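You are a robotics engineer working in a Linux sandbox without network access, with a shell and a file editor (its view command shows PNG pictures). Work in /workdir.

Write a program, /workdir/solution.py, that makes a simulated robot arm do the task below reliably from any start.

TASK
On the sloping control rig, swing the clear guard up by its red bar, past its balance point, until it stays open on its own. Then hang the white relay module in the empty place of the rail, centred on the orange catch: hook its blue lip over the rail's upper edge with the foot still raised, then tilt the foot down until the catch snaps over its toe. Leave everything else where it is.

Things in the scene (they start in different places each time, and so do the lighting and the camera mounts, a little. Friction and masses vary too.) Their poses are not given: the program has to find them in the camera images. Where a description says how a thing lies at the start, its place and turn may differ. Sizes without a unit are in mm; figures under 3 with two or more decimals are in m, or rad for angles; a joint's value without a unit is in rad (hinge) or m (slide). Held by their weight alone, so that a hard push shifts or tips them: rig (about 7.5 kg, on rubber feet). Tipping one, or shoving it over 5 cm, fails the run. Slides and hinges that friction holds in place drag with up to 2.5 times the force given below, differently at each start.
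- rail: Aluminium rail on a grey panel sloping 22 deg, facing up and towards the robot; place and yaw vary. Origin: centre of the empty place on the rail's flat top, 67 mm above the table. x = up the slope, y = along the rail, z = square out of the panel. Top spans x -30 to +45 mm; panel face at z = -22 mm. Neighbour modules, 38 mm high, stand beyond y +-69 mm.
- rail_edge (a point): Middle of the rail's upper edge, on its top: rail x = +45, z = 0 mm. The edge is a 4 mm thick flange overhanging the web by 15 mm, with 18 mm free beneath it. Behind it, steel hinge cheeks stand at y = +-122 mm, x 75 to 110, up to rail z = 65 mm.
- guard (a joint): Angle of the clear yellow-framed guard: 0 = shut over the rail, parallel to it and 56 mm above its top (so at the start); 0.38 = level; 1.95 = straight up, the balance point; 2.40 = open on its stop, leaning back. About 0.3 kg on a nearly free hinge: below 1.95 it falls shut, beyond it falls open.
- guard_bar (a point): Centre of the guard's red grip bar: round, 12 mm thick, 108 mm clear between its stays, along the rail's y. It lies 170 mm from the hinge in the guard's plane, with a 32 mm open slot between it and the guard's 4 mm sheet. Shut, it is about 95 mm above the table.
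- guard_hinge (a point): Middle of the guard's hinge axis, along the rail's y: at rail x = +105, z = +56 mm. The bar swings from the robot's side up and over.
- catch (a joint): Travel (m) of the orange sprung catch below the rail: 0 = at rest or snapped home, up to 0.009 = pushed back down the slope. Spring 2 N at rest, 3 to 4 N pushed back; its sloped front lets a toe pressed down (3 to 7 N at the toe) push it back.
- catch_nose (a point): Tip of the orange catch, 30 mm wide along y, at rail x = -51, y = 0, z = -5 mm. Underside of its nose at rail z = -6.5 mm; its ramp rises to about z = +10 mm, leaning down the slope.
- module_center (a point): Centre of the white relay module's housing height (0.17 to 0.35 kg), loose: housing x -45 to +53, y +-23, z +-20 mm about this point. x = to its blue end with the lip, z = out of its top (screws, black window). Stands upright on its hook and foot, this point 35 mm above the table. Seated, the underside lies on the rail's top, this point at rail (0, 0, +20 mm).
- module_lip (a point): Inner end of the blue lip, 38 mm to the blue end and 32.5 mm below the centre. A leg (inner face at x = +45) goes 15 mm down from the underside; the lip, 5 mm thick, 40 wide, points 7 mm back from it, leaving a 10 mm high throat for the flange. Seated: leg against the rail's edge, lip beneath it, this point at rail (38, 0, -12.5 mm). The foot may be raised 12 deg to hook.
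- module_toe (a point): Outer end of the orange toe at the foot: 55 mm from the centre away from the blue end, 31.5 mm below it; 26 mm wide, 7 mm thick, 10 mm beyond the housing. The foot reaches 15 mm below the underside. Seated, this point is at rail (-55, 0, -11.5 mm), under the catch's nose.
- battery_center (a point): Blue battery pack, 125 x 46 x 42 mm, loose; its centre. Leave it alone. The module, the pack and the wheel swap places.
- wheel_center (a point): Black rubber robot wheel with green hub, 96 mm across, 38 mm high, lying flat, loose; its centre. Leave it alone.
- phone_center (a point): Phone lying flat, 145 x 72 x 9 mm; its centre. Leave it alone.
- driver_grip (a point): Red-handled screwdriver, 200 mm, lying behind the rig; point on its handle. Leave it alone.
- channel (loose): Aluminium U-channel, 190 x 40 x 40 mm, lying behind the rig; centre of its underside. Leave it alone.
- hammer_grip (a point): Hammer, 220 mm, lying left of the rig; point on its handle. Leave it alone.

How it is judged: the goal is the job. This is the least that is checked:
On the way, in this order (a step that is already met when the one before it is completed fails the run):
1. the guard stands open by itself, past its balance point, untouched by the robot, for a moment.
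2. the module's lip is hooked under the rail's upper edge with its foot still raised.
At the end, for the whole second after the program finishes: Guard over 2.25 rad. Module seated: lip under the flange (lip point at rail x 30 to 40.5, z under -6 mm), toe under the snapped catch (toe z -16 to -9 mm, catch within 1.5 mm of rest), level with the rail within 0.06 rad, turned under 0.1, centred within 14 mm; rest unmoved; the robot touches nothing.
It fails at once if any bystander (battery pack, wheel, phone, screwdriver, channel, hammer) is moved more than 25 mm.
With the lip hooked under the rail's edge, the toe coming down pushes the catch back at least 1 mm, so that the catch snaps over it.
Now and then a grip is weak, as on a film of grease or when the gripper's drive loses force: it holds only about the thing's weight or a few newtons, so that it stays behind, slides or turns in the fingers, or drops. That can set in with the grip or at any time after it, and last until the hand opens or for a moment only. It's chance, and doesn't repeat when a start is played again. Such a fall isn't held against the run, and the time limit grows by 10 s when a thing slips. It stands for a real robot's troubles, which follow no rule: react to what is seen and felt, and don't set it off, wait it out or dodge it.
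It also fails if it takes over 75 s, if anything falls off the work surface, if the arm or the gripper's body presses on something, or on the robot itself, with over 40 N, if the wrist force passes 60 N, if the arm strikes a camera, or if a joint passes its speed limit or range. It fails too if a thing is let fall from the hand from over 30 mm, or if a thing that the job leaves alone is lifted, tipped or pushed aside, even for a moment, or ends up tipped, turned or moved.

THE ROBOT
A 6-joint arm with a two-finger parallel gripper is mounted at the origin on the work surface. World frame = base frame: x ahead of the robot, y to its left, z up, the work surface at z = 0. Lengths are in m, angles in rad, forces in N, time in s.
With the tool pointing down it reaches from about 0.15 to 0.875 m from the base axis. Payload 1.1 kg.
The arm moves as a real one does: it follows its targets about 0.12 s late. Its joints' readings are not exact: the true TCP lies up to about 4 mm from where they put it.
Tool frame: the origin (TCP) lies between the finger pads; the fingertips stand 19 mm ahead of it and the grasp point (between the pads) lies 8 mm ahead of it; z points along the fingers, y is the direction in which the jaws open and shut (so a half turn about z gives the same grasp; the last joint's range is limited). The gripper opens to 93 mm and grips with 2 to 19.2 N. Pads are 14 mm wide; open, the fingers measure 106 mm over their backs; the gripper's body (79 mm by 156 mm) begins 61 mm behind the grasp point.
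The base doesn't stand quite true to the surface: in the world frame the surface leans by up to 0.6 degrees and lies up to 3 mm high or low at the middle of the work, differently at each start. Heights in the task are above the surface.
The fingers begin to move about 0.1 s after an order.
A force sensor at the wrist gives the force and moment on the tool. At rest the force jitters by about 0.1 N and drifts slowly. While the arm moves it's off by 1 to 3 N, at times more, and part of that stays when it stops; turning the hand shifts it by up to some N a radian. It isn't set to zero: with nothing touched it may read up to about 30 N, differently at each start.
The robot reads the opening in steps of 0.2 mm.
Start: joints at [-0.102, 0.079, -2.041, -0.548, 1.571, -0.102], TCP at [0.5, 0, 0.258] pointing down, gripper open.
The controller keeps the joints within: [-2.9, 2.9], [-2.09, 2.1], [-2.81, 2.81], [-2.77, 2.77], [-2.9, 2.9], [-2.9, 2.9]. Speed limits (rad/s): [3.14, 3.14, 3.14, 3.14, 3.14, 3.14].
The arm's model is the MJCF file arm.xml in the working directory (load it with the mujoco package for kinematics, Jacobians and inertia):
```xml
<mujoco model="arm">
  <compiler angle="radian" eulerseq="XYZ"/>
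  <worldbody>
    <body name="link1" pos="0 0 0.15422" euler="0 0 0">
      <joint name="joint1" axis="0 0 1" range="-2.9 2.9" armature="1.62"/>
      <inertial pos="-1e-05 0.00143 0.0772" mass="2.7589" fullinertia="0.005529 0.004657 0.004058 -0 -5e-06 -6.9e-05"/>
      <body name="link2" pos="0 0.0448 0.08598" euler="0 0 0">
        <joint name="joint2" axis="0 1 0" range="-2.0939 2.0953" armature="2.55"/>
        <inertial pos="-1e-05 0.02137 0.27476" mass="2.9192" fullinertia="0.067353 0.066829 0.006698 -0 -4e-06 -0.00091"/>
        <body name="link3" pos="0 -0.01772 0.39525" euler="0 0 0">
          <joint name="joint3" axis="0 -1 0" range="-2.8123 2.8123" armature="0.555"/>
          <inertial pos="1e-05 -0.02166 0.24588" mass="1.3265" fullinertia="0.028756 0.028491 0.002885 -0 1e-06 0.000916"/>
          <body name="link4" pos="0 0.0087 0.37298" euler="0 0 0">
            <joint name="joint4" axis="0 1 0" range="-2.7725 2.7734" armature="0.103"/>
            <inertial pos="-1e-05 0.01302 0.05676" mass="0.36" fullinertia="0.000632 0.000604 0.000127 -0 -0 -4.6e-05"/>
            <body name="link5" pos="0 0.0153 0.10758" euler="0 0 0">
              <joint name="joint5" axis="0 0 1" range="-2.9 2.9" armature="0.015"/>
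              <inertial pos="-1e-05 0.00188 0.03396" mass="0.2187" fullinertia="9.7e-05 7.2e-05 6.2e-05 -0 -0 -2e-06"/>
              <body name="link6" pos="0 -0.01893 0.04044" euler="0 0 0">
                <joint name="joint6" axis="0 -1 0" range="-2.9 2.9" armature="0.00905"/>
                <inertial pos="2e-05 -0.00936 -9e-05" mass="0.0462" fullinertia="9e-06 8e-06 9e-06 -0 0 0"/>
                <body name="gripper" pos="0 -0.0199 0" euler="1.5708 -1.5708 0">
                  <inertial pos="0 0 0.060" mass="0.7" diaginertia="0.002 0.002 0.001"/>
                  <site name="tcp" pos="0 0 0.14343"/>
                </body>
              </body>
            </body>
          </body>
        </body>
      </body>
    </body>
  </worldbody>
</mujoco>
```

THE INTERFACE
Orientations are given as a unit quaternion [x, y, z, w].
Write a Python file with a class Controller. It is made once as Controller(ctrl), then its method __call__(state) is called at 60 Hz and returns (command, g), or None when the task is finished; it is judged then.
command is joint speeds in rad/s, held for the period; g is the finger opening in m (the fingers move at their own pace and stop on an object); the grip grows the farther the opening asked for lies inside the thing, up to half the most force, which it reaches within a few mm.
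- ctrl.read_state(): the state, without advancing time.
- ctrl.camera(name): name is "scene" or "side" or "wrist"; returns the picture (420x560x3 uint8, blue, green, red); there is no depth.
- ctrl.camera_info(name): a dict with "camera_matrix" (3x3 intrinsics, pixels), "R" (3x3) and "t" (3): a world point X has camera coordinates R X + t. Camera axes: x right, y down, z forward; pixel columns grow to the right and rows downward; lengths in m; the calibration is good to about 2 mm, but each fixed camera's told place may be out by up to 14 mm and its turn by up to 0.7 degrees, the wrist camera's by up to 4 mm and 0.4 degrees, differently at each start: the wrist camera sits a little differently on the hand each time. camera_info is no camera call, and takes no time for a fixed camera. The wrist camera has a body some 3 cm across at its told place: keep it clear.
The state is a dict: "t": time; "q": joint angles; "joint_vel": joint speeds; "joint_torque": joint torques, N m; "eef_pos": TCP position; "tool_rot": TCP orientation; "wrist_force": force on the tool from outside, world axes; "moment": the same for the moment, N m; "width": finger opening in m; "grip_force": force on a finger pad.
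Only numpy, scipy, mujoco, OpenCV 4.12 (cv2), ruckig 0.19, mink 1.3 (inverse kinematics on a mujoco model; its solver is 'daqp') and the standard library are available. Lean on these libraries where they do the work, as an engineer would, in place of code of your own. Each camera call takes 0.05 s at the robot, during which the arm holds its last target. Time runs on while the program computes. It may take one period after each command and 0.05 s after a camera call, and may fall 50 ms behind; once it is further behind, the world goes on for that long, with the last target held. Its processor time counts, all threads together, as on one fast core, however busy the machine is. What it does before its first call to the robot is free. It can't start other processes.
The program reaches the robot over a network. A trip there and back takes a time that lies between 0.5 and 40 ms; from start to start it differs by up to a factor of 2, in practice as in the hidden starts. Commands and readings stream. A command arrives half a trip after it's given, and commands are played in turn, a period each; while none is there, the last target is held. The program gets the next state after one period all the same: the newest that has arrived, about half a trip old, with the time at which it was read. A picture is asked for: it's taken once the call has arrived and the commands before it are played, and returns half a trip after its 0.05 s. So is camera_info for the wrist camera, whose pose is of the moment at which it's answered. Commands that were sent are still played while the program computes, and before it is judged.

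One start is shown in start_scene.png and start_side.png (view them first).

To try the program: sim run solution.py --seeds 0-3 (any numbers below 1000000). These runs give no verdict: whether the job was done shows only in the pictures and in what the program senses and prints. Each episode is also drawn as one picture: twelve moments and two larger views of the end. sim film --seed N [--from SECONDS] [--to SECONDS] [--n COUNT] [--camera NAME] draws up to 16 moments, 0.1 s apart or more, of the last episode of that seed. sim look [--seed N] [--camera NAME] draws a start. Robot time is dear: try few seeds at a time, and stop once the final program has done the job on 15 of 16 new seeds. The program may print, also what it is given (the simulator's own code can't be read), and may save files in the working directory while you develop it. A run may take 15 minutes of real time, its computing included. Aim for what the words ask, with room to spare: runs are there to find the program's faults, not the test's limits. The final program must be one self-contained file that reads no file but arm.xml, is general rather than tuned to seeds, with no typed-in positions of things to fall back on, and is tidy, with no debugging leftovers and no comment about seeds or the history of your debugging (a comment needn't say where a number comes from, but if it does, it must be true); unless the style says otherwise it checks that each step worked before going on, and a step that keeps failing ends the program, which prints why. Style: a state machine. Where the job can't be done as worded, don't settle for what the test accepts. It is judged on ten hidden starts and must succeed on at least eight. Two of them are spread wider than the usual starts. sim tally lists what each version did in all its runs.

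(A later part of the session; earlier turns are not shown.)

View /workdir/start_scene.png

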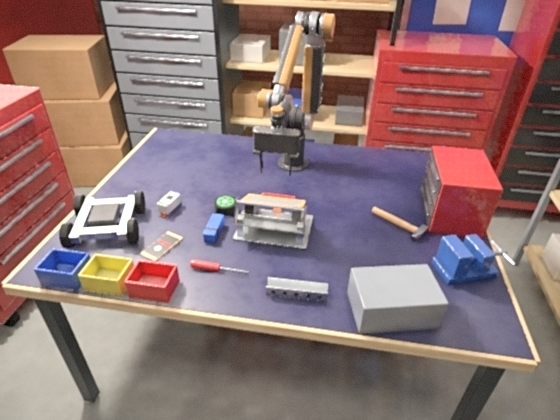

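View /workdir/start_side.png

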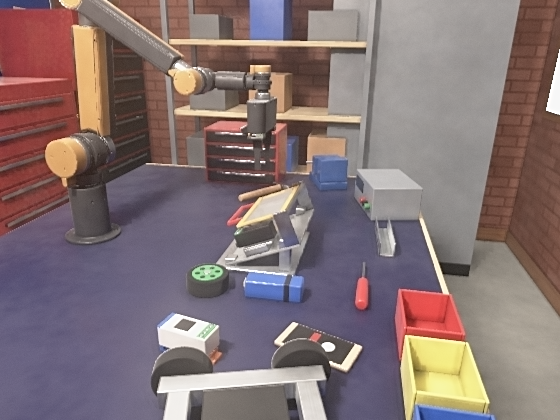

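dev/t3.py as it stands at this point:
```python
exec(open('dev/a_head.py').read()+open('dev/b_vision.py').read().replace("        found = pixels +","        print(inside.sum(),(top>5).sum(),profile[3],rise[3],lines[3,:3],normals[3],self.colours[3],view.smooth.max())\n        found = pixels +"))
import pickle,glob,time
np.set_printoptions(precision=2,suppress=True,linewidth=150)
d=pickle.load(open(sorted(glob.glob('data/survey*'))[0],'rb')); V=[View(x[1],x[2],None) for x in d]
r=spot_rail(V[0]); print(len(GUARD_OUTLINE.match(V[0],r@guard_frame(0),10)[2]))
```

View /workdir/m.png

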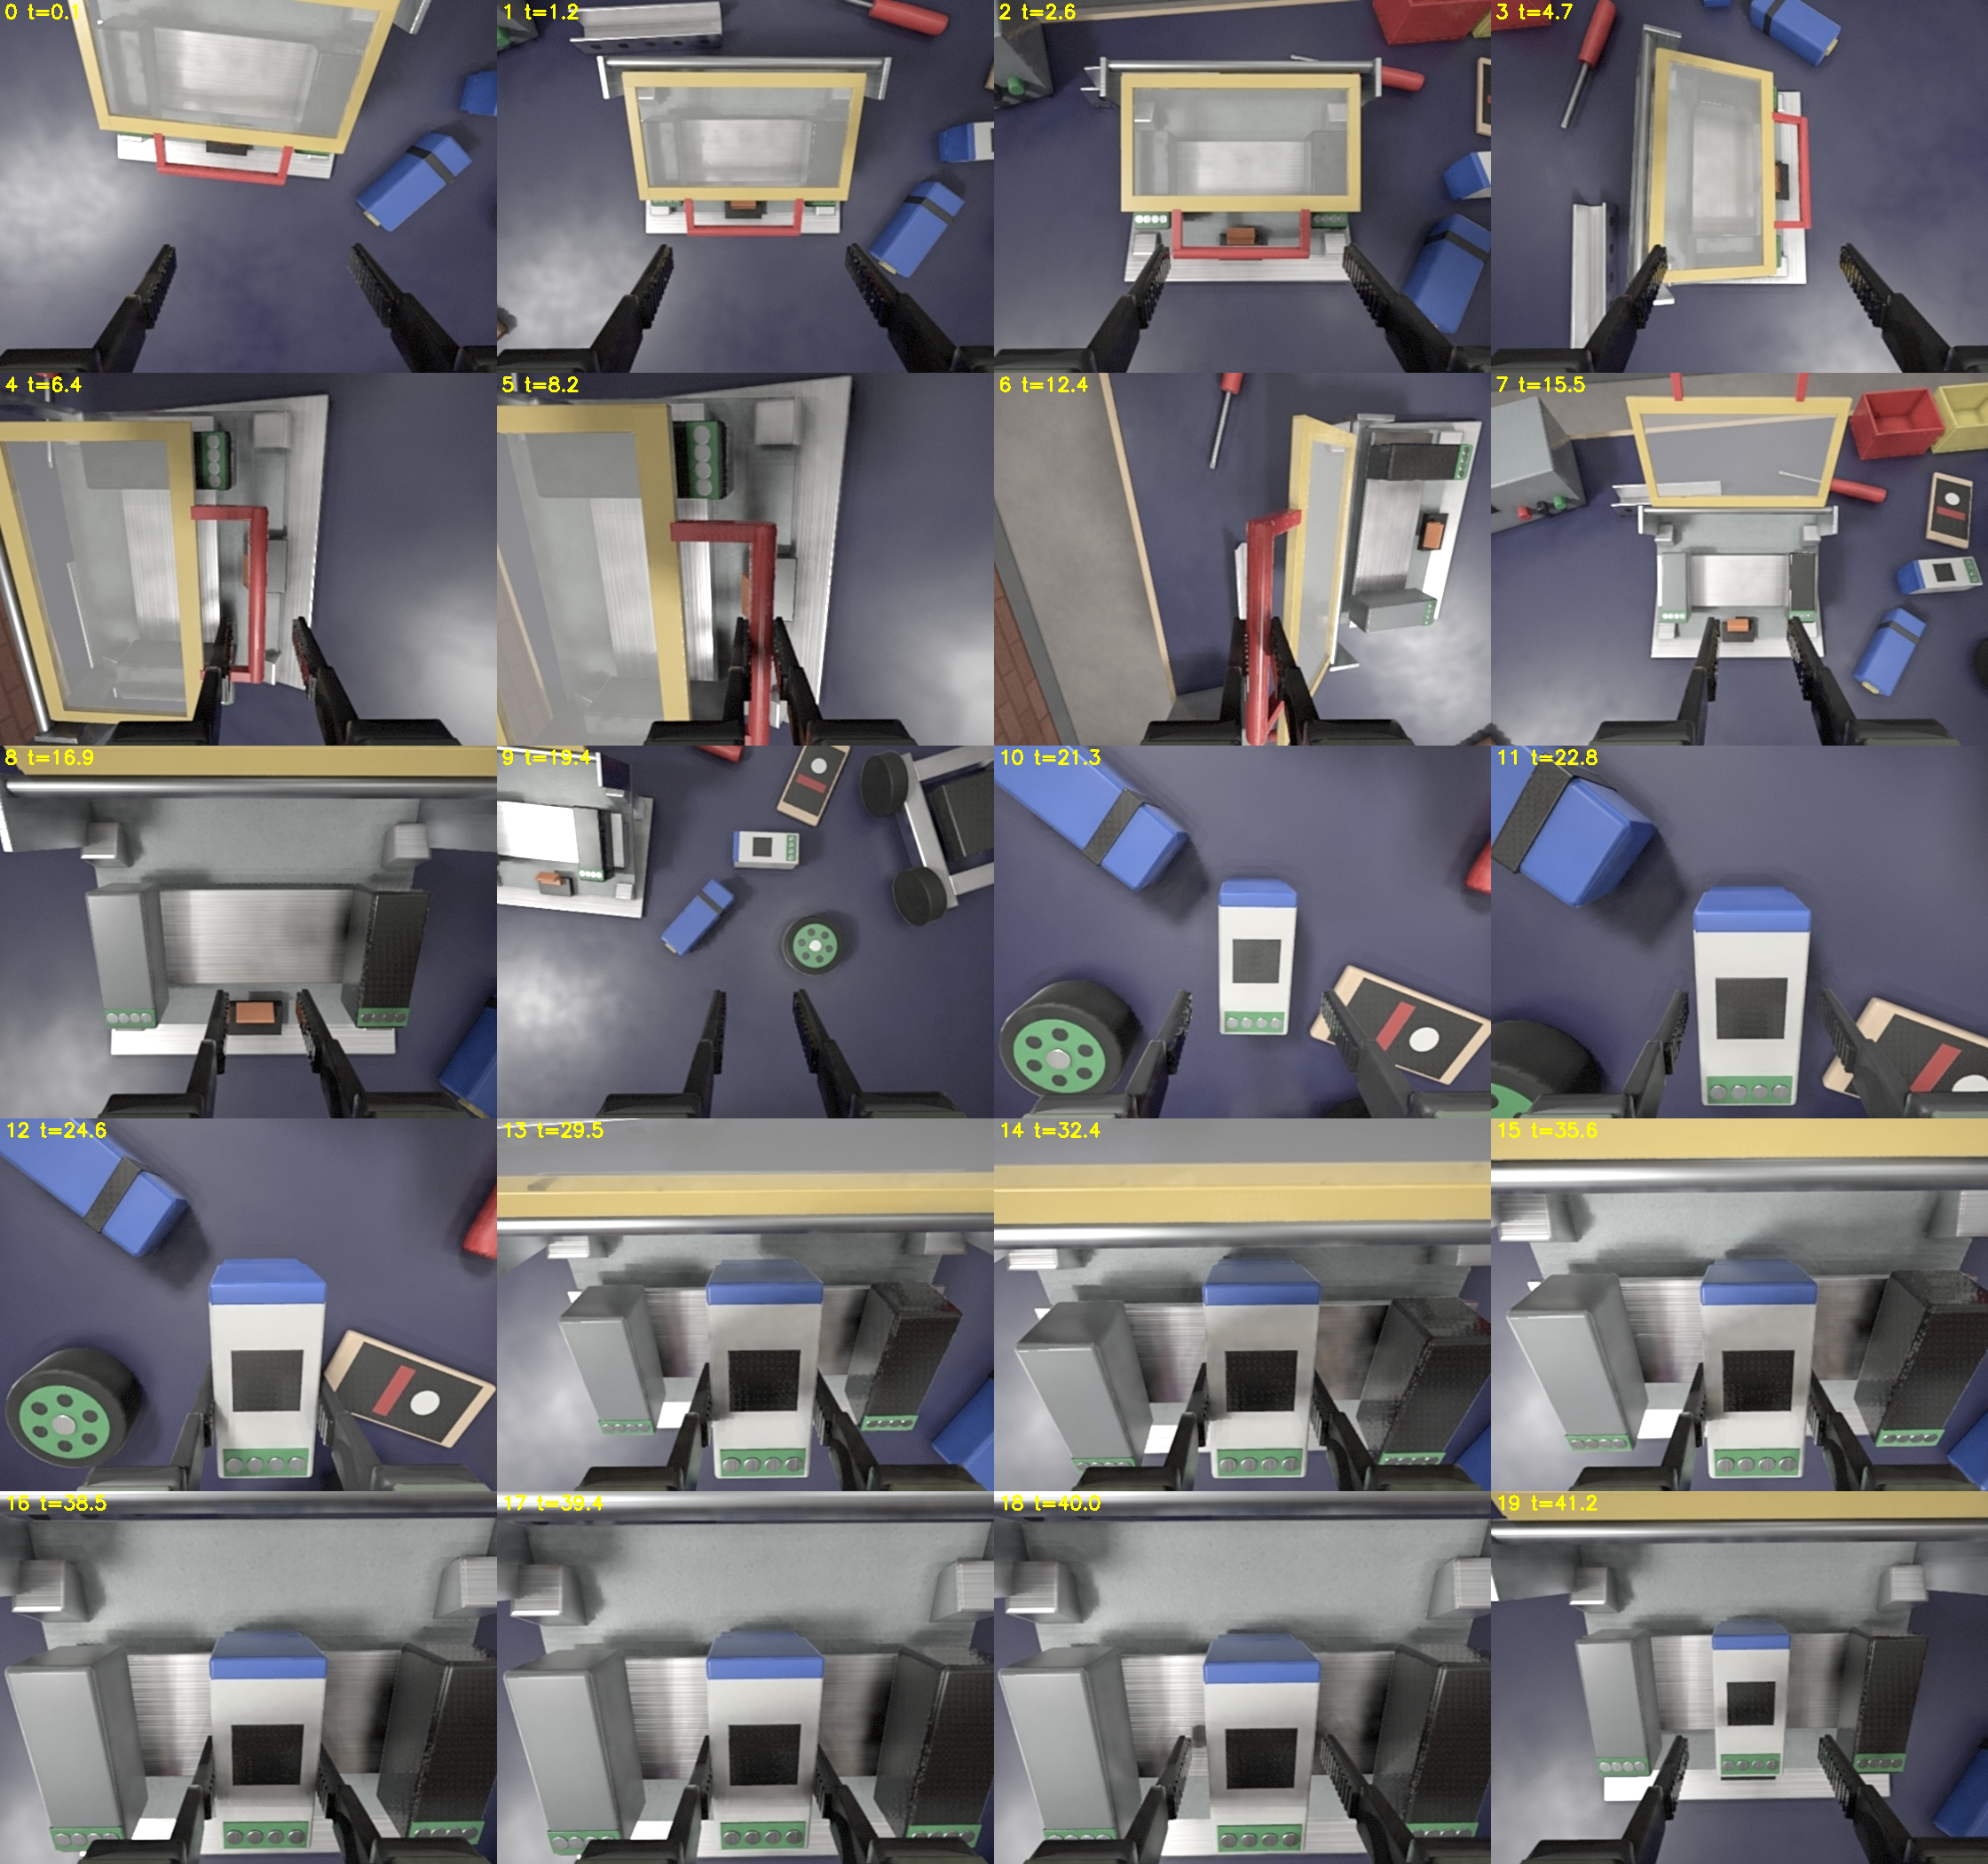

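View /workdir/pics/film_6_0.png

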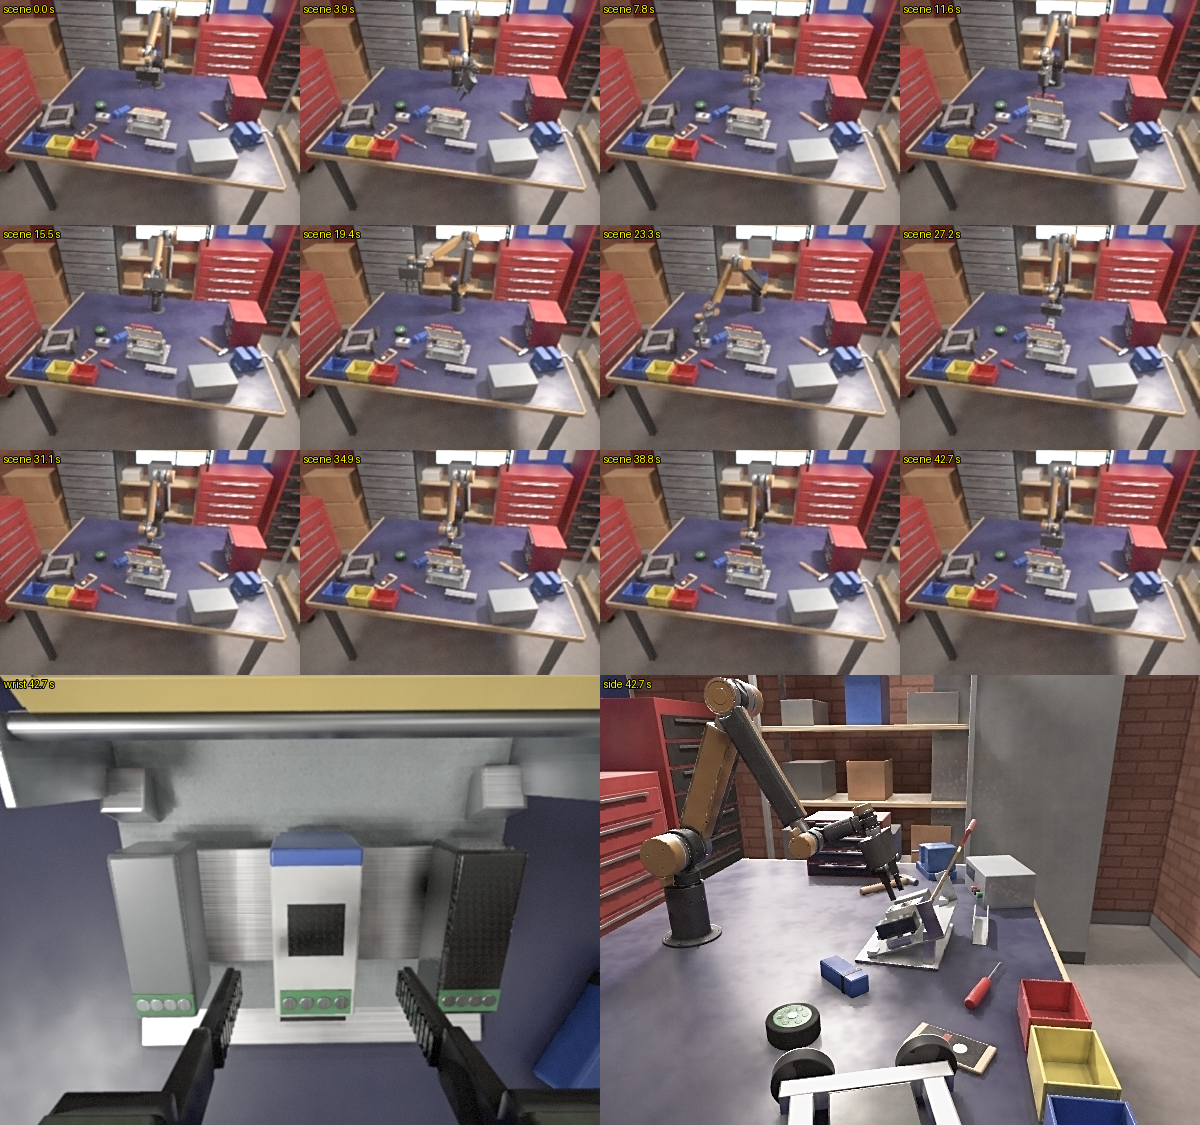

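```bash
cd /workdir; cat > dev/cal2.py <<'E'
__name__='x'
exec(open('dev/cal.py').read())
sh,log,r=pickle.load(open('data/run_95257.pkl','rb')); V=[View(*s[1:]) for s in sh]
calib([V[:4]],[-132,-8,110,-118,-18,100,3,6,3])
o=[]
for k in (10,11,13,16,18,19):
    v=V[k]; m=find_module(v); im=cv2.resize(v.image,None,fx=3,fy=3,interpolation=cv2.INTER_CUBIC)
    for u in v.project(apply(m,MODULE_OUTLINE.points)): cv2.circle(im,tuple((u*3+1).round().astype(int)),1,(0,0,255),-1)
    for u in spot_window(v): cv2.circle(im,tuple((u*3+1).round().astype(int)),3,(0,255,255),-1)
    o.append(im[400:,620:1120])
cv2.imwrite('m.png',np.vstack([np.hstack(o[:3]),np.hstack(o[3:])]))
E
python dev/cal2.py
```

View /workdir/m.png

```text
[-132.15   -8.07  108.11 -118.01  -20.19   97.53    2.33    3.98    2.38]
[[ 6.62  2.67  3.42  3.28  3.18 -4.52  0.92  2.79 -1.56]]
[[ 0.4    nan -0.3   0.11  0.5  -0.26 -0.22  0.16 -0.91 -0.78]
 [-0.21 -0.21 -0.04  0.13  0.03 -0.03  0.04 -0.08 -0.23 -0.32]
 [-0.6   0.06  0.32 -0.32 -0.09  0.   -0.27 -0.03  0.63  0.94]
 [ 0.01  0.14  0.31 -0.01  0.24  0.15 -0.26 -0.05 -0.5  -0.52]]
[586.55  23.03  72.65] -0.10297483310974954 0.38078381600263317
```

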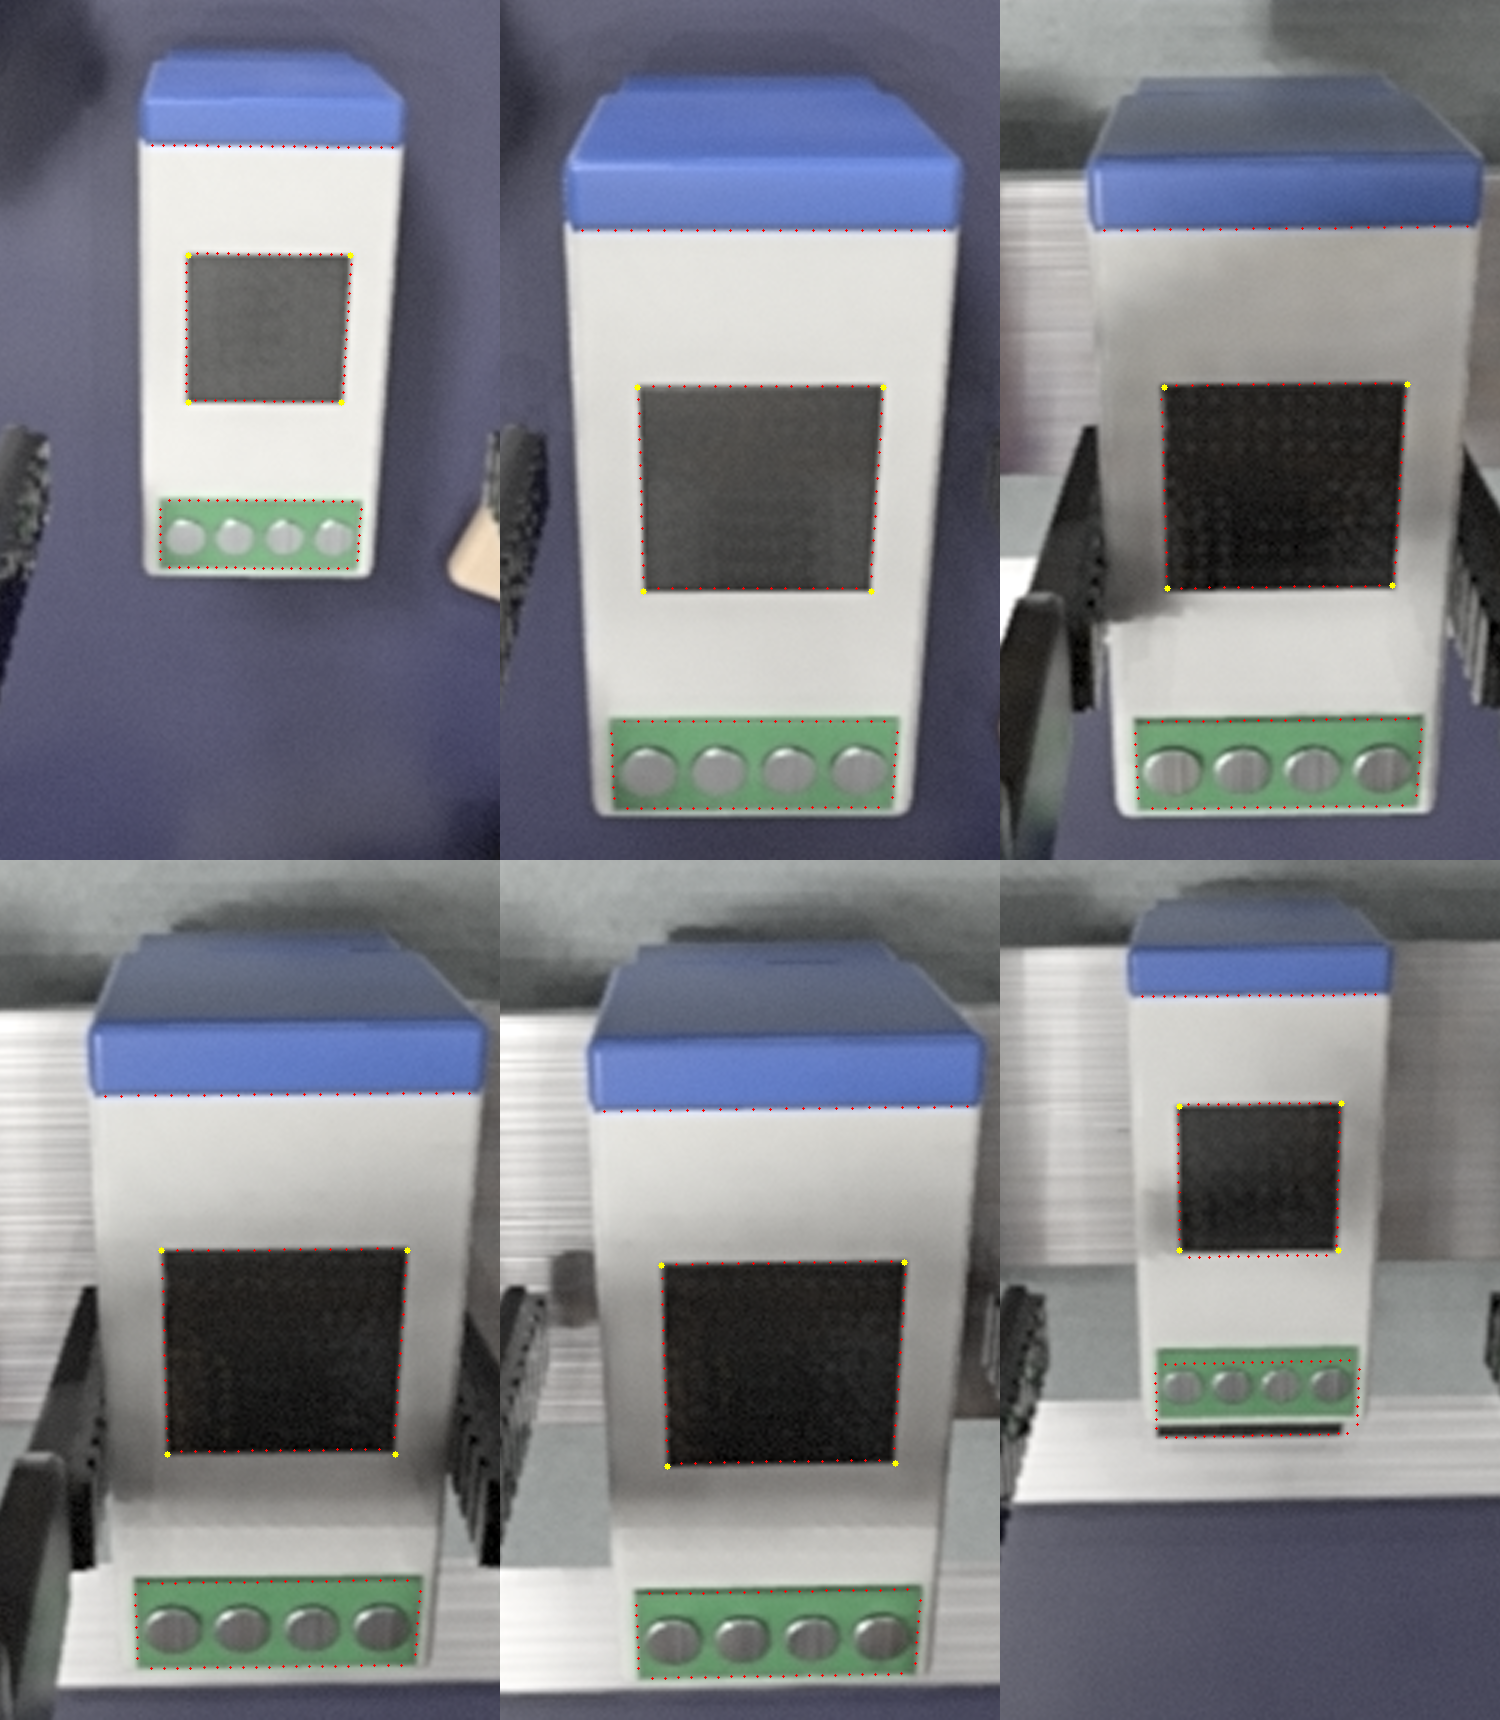

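```bash
cd /workdir; cat > dev/cal3.py <<'E'
exec(open('dev/a_head.py').read()+open('dev/b_vision.py').read())
import pickle
np.set_printoptions(precision=1,suppress=True,linewidth=190)
sh,log,r=pickle.load(open('data/run_95257.pkl','rb')); V=[View(*s[1:]) for s in sh]
GUARD_OUTLINE = Outline(sides(corners((-.132,-.008,.108), .0025), YELLOW,.0045) + sides(corners((-.118,-.02,.098), .0025)[::-1], YELLOW,.0025)
    + sides(corners((-BAR_REACH - 0.006, -BAR_REACH + 0.006, 0.052), 0), RED)[1::2], spacing=0.006)
r=fit_rail(V[:3],r); print(r[:3,3]*1e3)
for G in ((-.8,1.8,-1.),(-.6,1.5,-1.2)):
 for hw,hg in ((.0005,.001),(.0005,.002),(.001,.0015),(.001,.002)):
  MODULE_OUTLINE = Outline(sides(corners(WINDOW, MODULE_TOP + hw), DARK,hw) + sides(corners(TERMINALS, MODULE_TOP + hg), G,hg)+ sides(corners(BLUE_END, MODULE_TOP), NOT_RED)[3:], spacing=0.002)
  print(G,hw,hg)
  for k in (9,10,11,15,16,18,19):
    m=find_module(V[k]); p,n,f=MODULE_OUTLINE.match(V[k],m,2); e=np.sum((V[k].project(apply(m,p))-f)*n,1)
    print('  ',k,to_vector(inv(r)@m)*1e3 if k>12 else np.r_[m[:3,3],m[2,:2]]*1e3,len(e),round(e.std(),2))
E
python dev/cal3.py
```

```text
[583.6  22.1  72.8]
(-0.8, 1.8, -1.0) 0.0005 0.001
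   9 [ 585.4 -312.7   37.3 -185.  -514.4] 137 0.59
   10 [ 578.4 -311.8   38.4   10.1    6.5] 137 0.38
   11 [ 578.6 -311.5   39.6   14.     4.4] 137 0.3
   15 [  7.8   0.1  31.3   0.5 222.7  -0.2] 137 0.35
   16 [  1.9   0.3  19.5   1.  -14.9  -2.5] 137 0.36
   18 [  0.8   0.3  19.5   7.6 -13.9  -1.5] 137 0.33
   19 [  0.2   0.6  18.1  12.4 -12.6  -1.6] 137 0.31
(-0.8, 1.8, -1.0) 0.0005 0.002
   9 [ 574.9 -309.6   33.5  -41.6   35.3] 137 0.52
   10 [ 578.2 -311.1   39.1   27.2   17.5] 137 0.45
   11 [ 578.5 -311.3   39.8   19.7    7.2] 137 0.63
   15 [  8.6   0.1  31.3   0.5 202.9   0.2] 137 0.73
   16 [ 1.5  0.3 19.2  2.2 -6.3 -4.5] 117 0.23
   18 [ 0.3  0.3 19.1  9.9 -4.9 -2.9] 118 0.34
   19 [  0.8   0.8  18.5  19.4 -28.4  -2.2] 137 0.4
(-0.8, 1.8, -1.0) 0.001 0.0015
   9 [ 574.5 -310.    33.9  -62.2   47.8] 137 0.55
   10 [ 578.4 -312.1   37.7    7.7    8.6] 137 0.38
   11 [ 578.6 -311.6   39.2   15.1    2.1] 137 0.33
   15 [  7.6   0.1  30.8   0.2 219.4   0.4] 137 0.53
   16 [  1.8   0.3  19.    1.1 -18.5  -1.7] 137 0.54
   18 [  0.6   0.3  18.9   8.2 -16.9  -1.4] 137 0.54
   19 [ -0.1   0.6  17.3  13.8 -10.7  -1.9] 137 0.37
(-0.8, 1.8, -1.0) 0.001 0.002
   9 [ 574.6 -309.7   33.5  -46.8   47.3] 137 0.53
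   10 [ 578.2 -311.8   37.9   14.9   16.1] 137 0.43
   11 [ 578.6 -311.    39.6   27.8    4.5] 137 0.44
   15 [  8.1   0.2  30.9   1.4 207.8   0.5] 137 0.72
   16 [  2.3   0.3  19.2   1.4 -30.5  -2.4] 134 0.73
   18 [  1.1   0.3  19.1   8.9 -28.5  -1.3] 137 0.73
   19 [  0.3   0.7  17.5  14.9 -22.   -1.6] 137 0.43
(-0.6, 1.5, -1.2) 0.0005 0.001
   9 [ 575.  -308.3   31.3   33.7   55.4] 137 0.22
   10 [ 578.5 -311.4   38.7   22.2    5.8] 137 0.28
   11 [ 578.6 -311.2   39.7   21.     2.6] 137 0.34
   15 [  8.2   0.1  31.3  -0.7 213.3   0.7] 137 0.29
   16 [  1.9   0.2  19.4  -1.2 -16.9  -1.6] 137 0.27
   18 [  0.9   0.2  19.4   5.  -19.1   0.2] 137 0.28
   19 [  0.5   0.5  18.2   5.3 -23.   -0.6] 137 0.23
(-0.6, 1.5, -1.2) 0.0005 0.002
   9 [ 575.  -308.2   30.9   43.    61.3] 137 0.22
   10 [ 578.2 -310.7   39.3   40.2   17.3] 137 0.36
   11 [ 578.5 -311.1   39.7   24.4    6.9] 137 0.71
   15 [  8.    0.2  31.2   2.2 214.7  -0.7] 133 0.75
   16 [  2.1   0.3  19.4   1.  -21.9  -2.7] 137 0.62
   18 [  0.9   0.3  19.3   7.7 -20.9  -1.2] 137 0.69
   19 [  1.1   0.6  18.6  12.8 -37.8  -1.3] 137 0.31
(-0.6, 1.5, -1.2) 0.001 0.0015
   9 [ 574.8 -308.5   30.6   25.8   69.4] 137 0.22
   10 [ 578.3 -311.5   38.2   23.2   11.9] 137 0.28
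   11 [ 578.6 -311.    39.7   27.1    1.7] 137 0.3
   15 [  8.    0.1  30.9  -0.3 210.7   1. ] 137 0.35
   16 [  1.8   0.2  19.   -0.1 -18.7  -1.6] 137 0.27
   18 [  0.8   0.2  19.    5.  -21.1   0.4] 137 0.28
   19 [  0.3   0.5  17.5   7.9 -21.5  -0.7] 137 0.24
(-0.6, 1.5, -1.2) 0.001 0.002
   9 [ 574.9 -308.5   30.3   27.2   71.2] 137 0.22
   10 [ 578.2 -310.9   38.7   35.7   20.7] 137 0.36
   11 [ 578.6 -311.    39.6   29.2    5.2] 137 0.44
   15 [  8.6   0.1  31.1  -1.3 198.7   1.4] 137 0.54
   16 [  2.4   0.3  19.3   0.6 -30.3  -1.4] 137 0.42
   18 [  1.3   0.3  19.2   7.1 -32.2   0.2] 137 0.45
   19 [  0.6   0.6  17.7  11.4 -30.1  -1.1] 137 0.3
```

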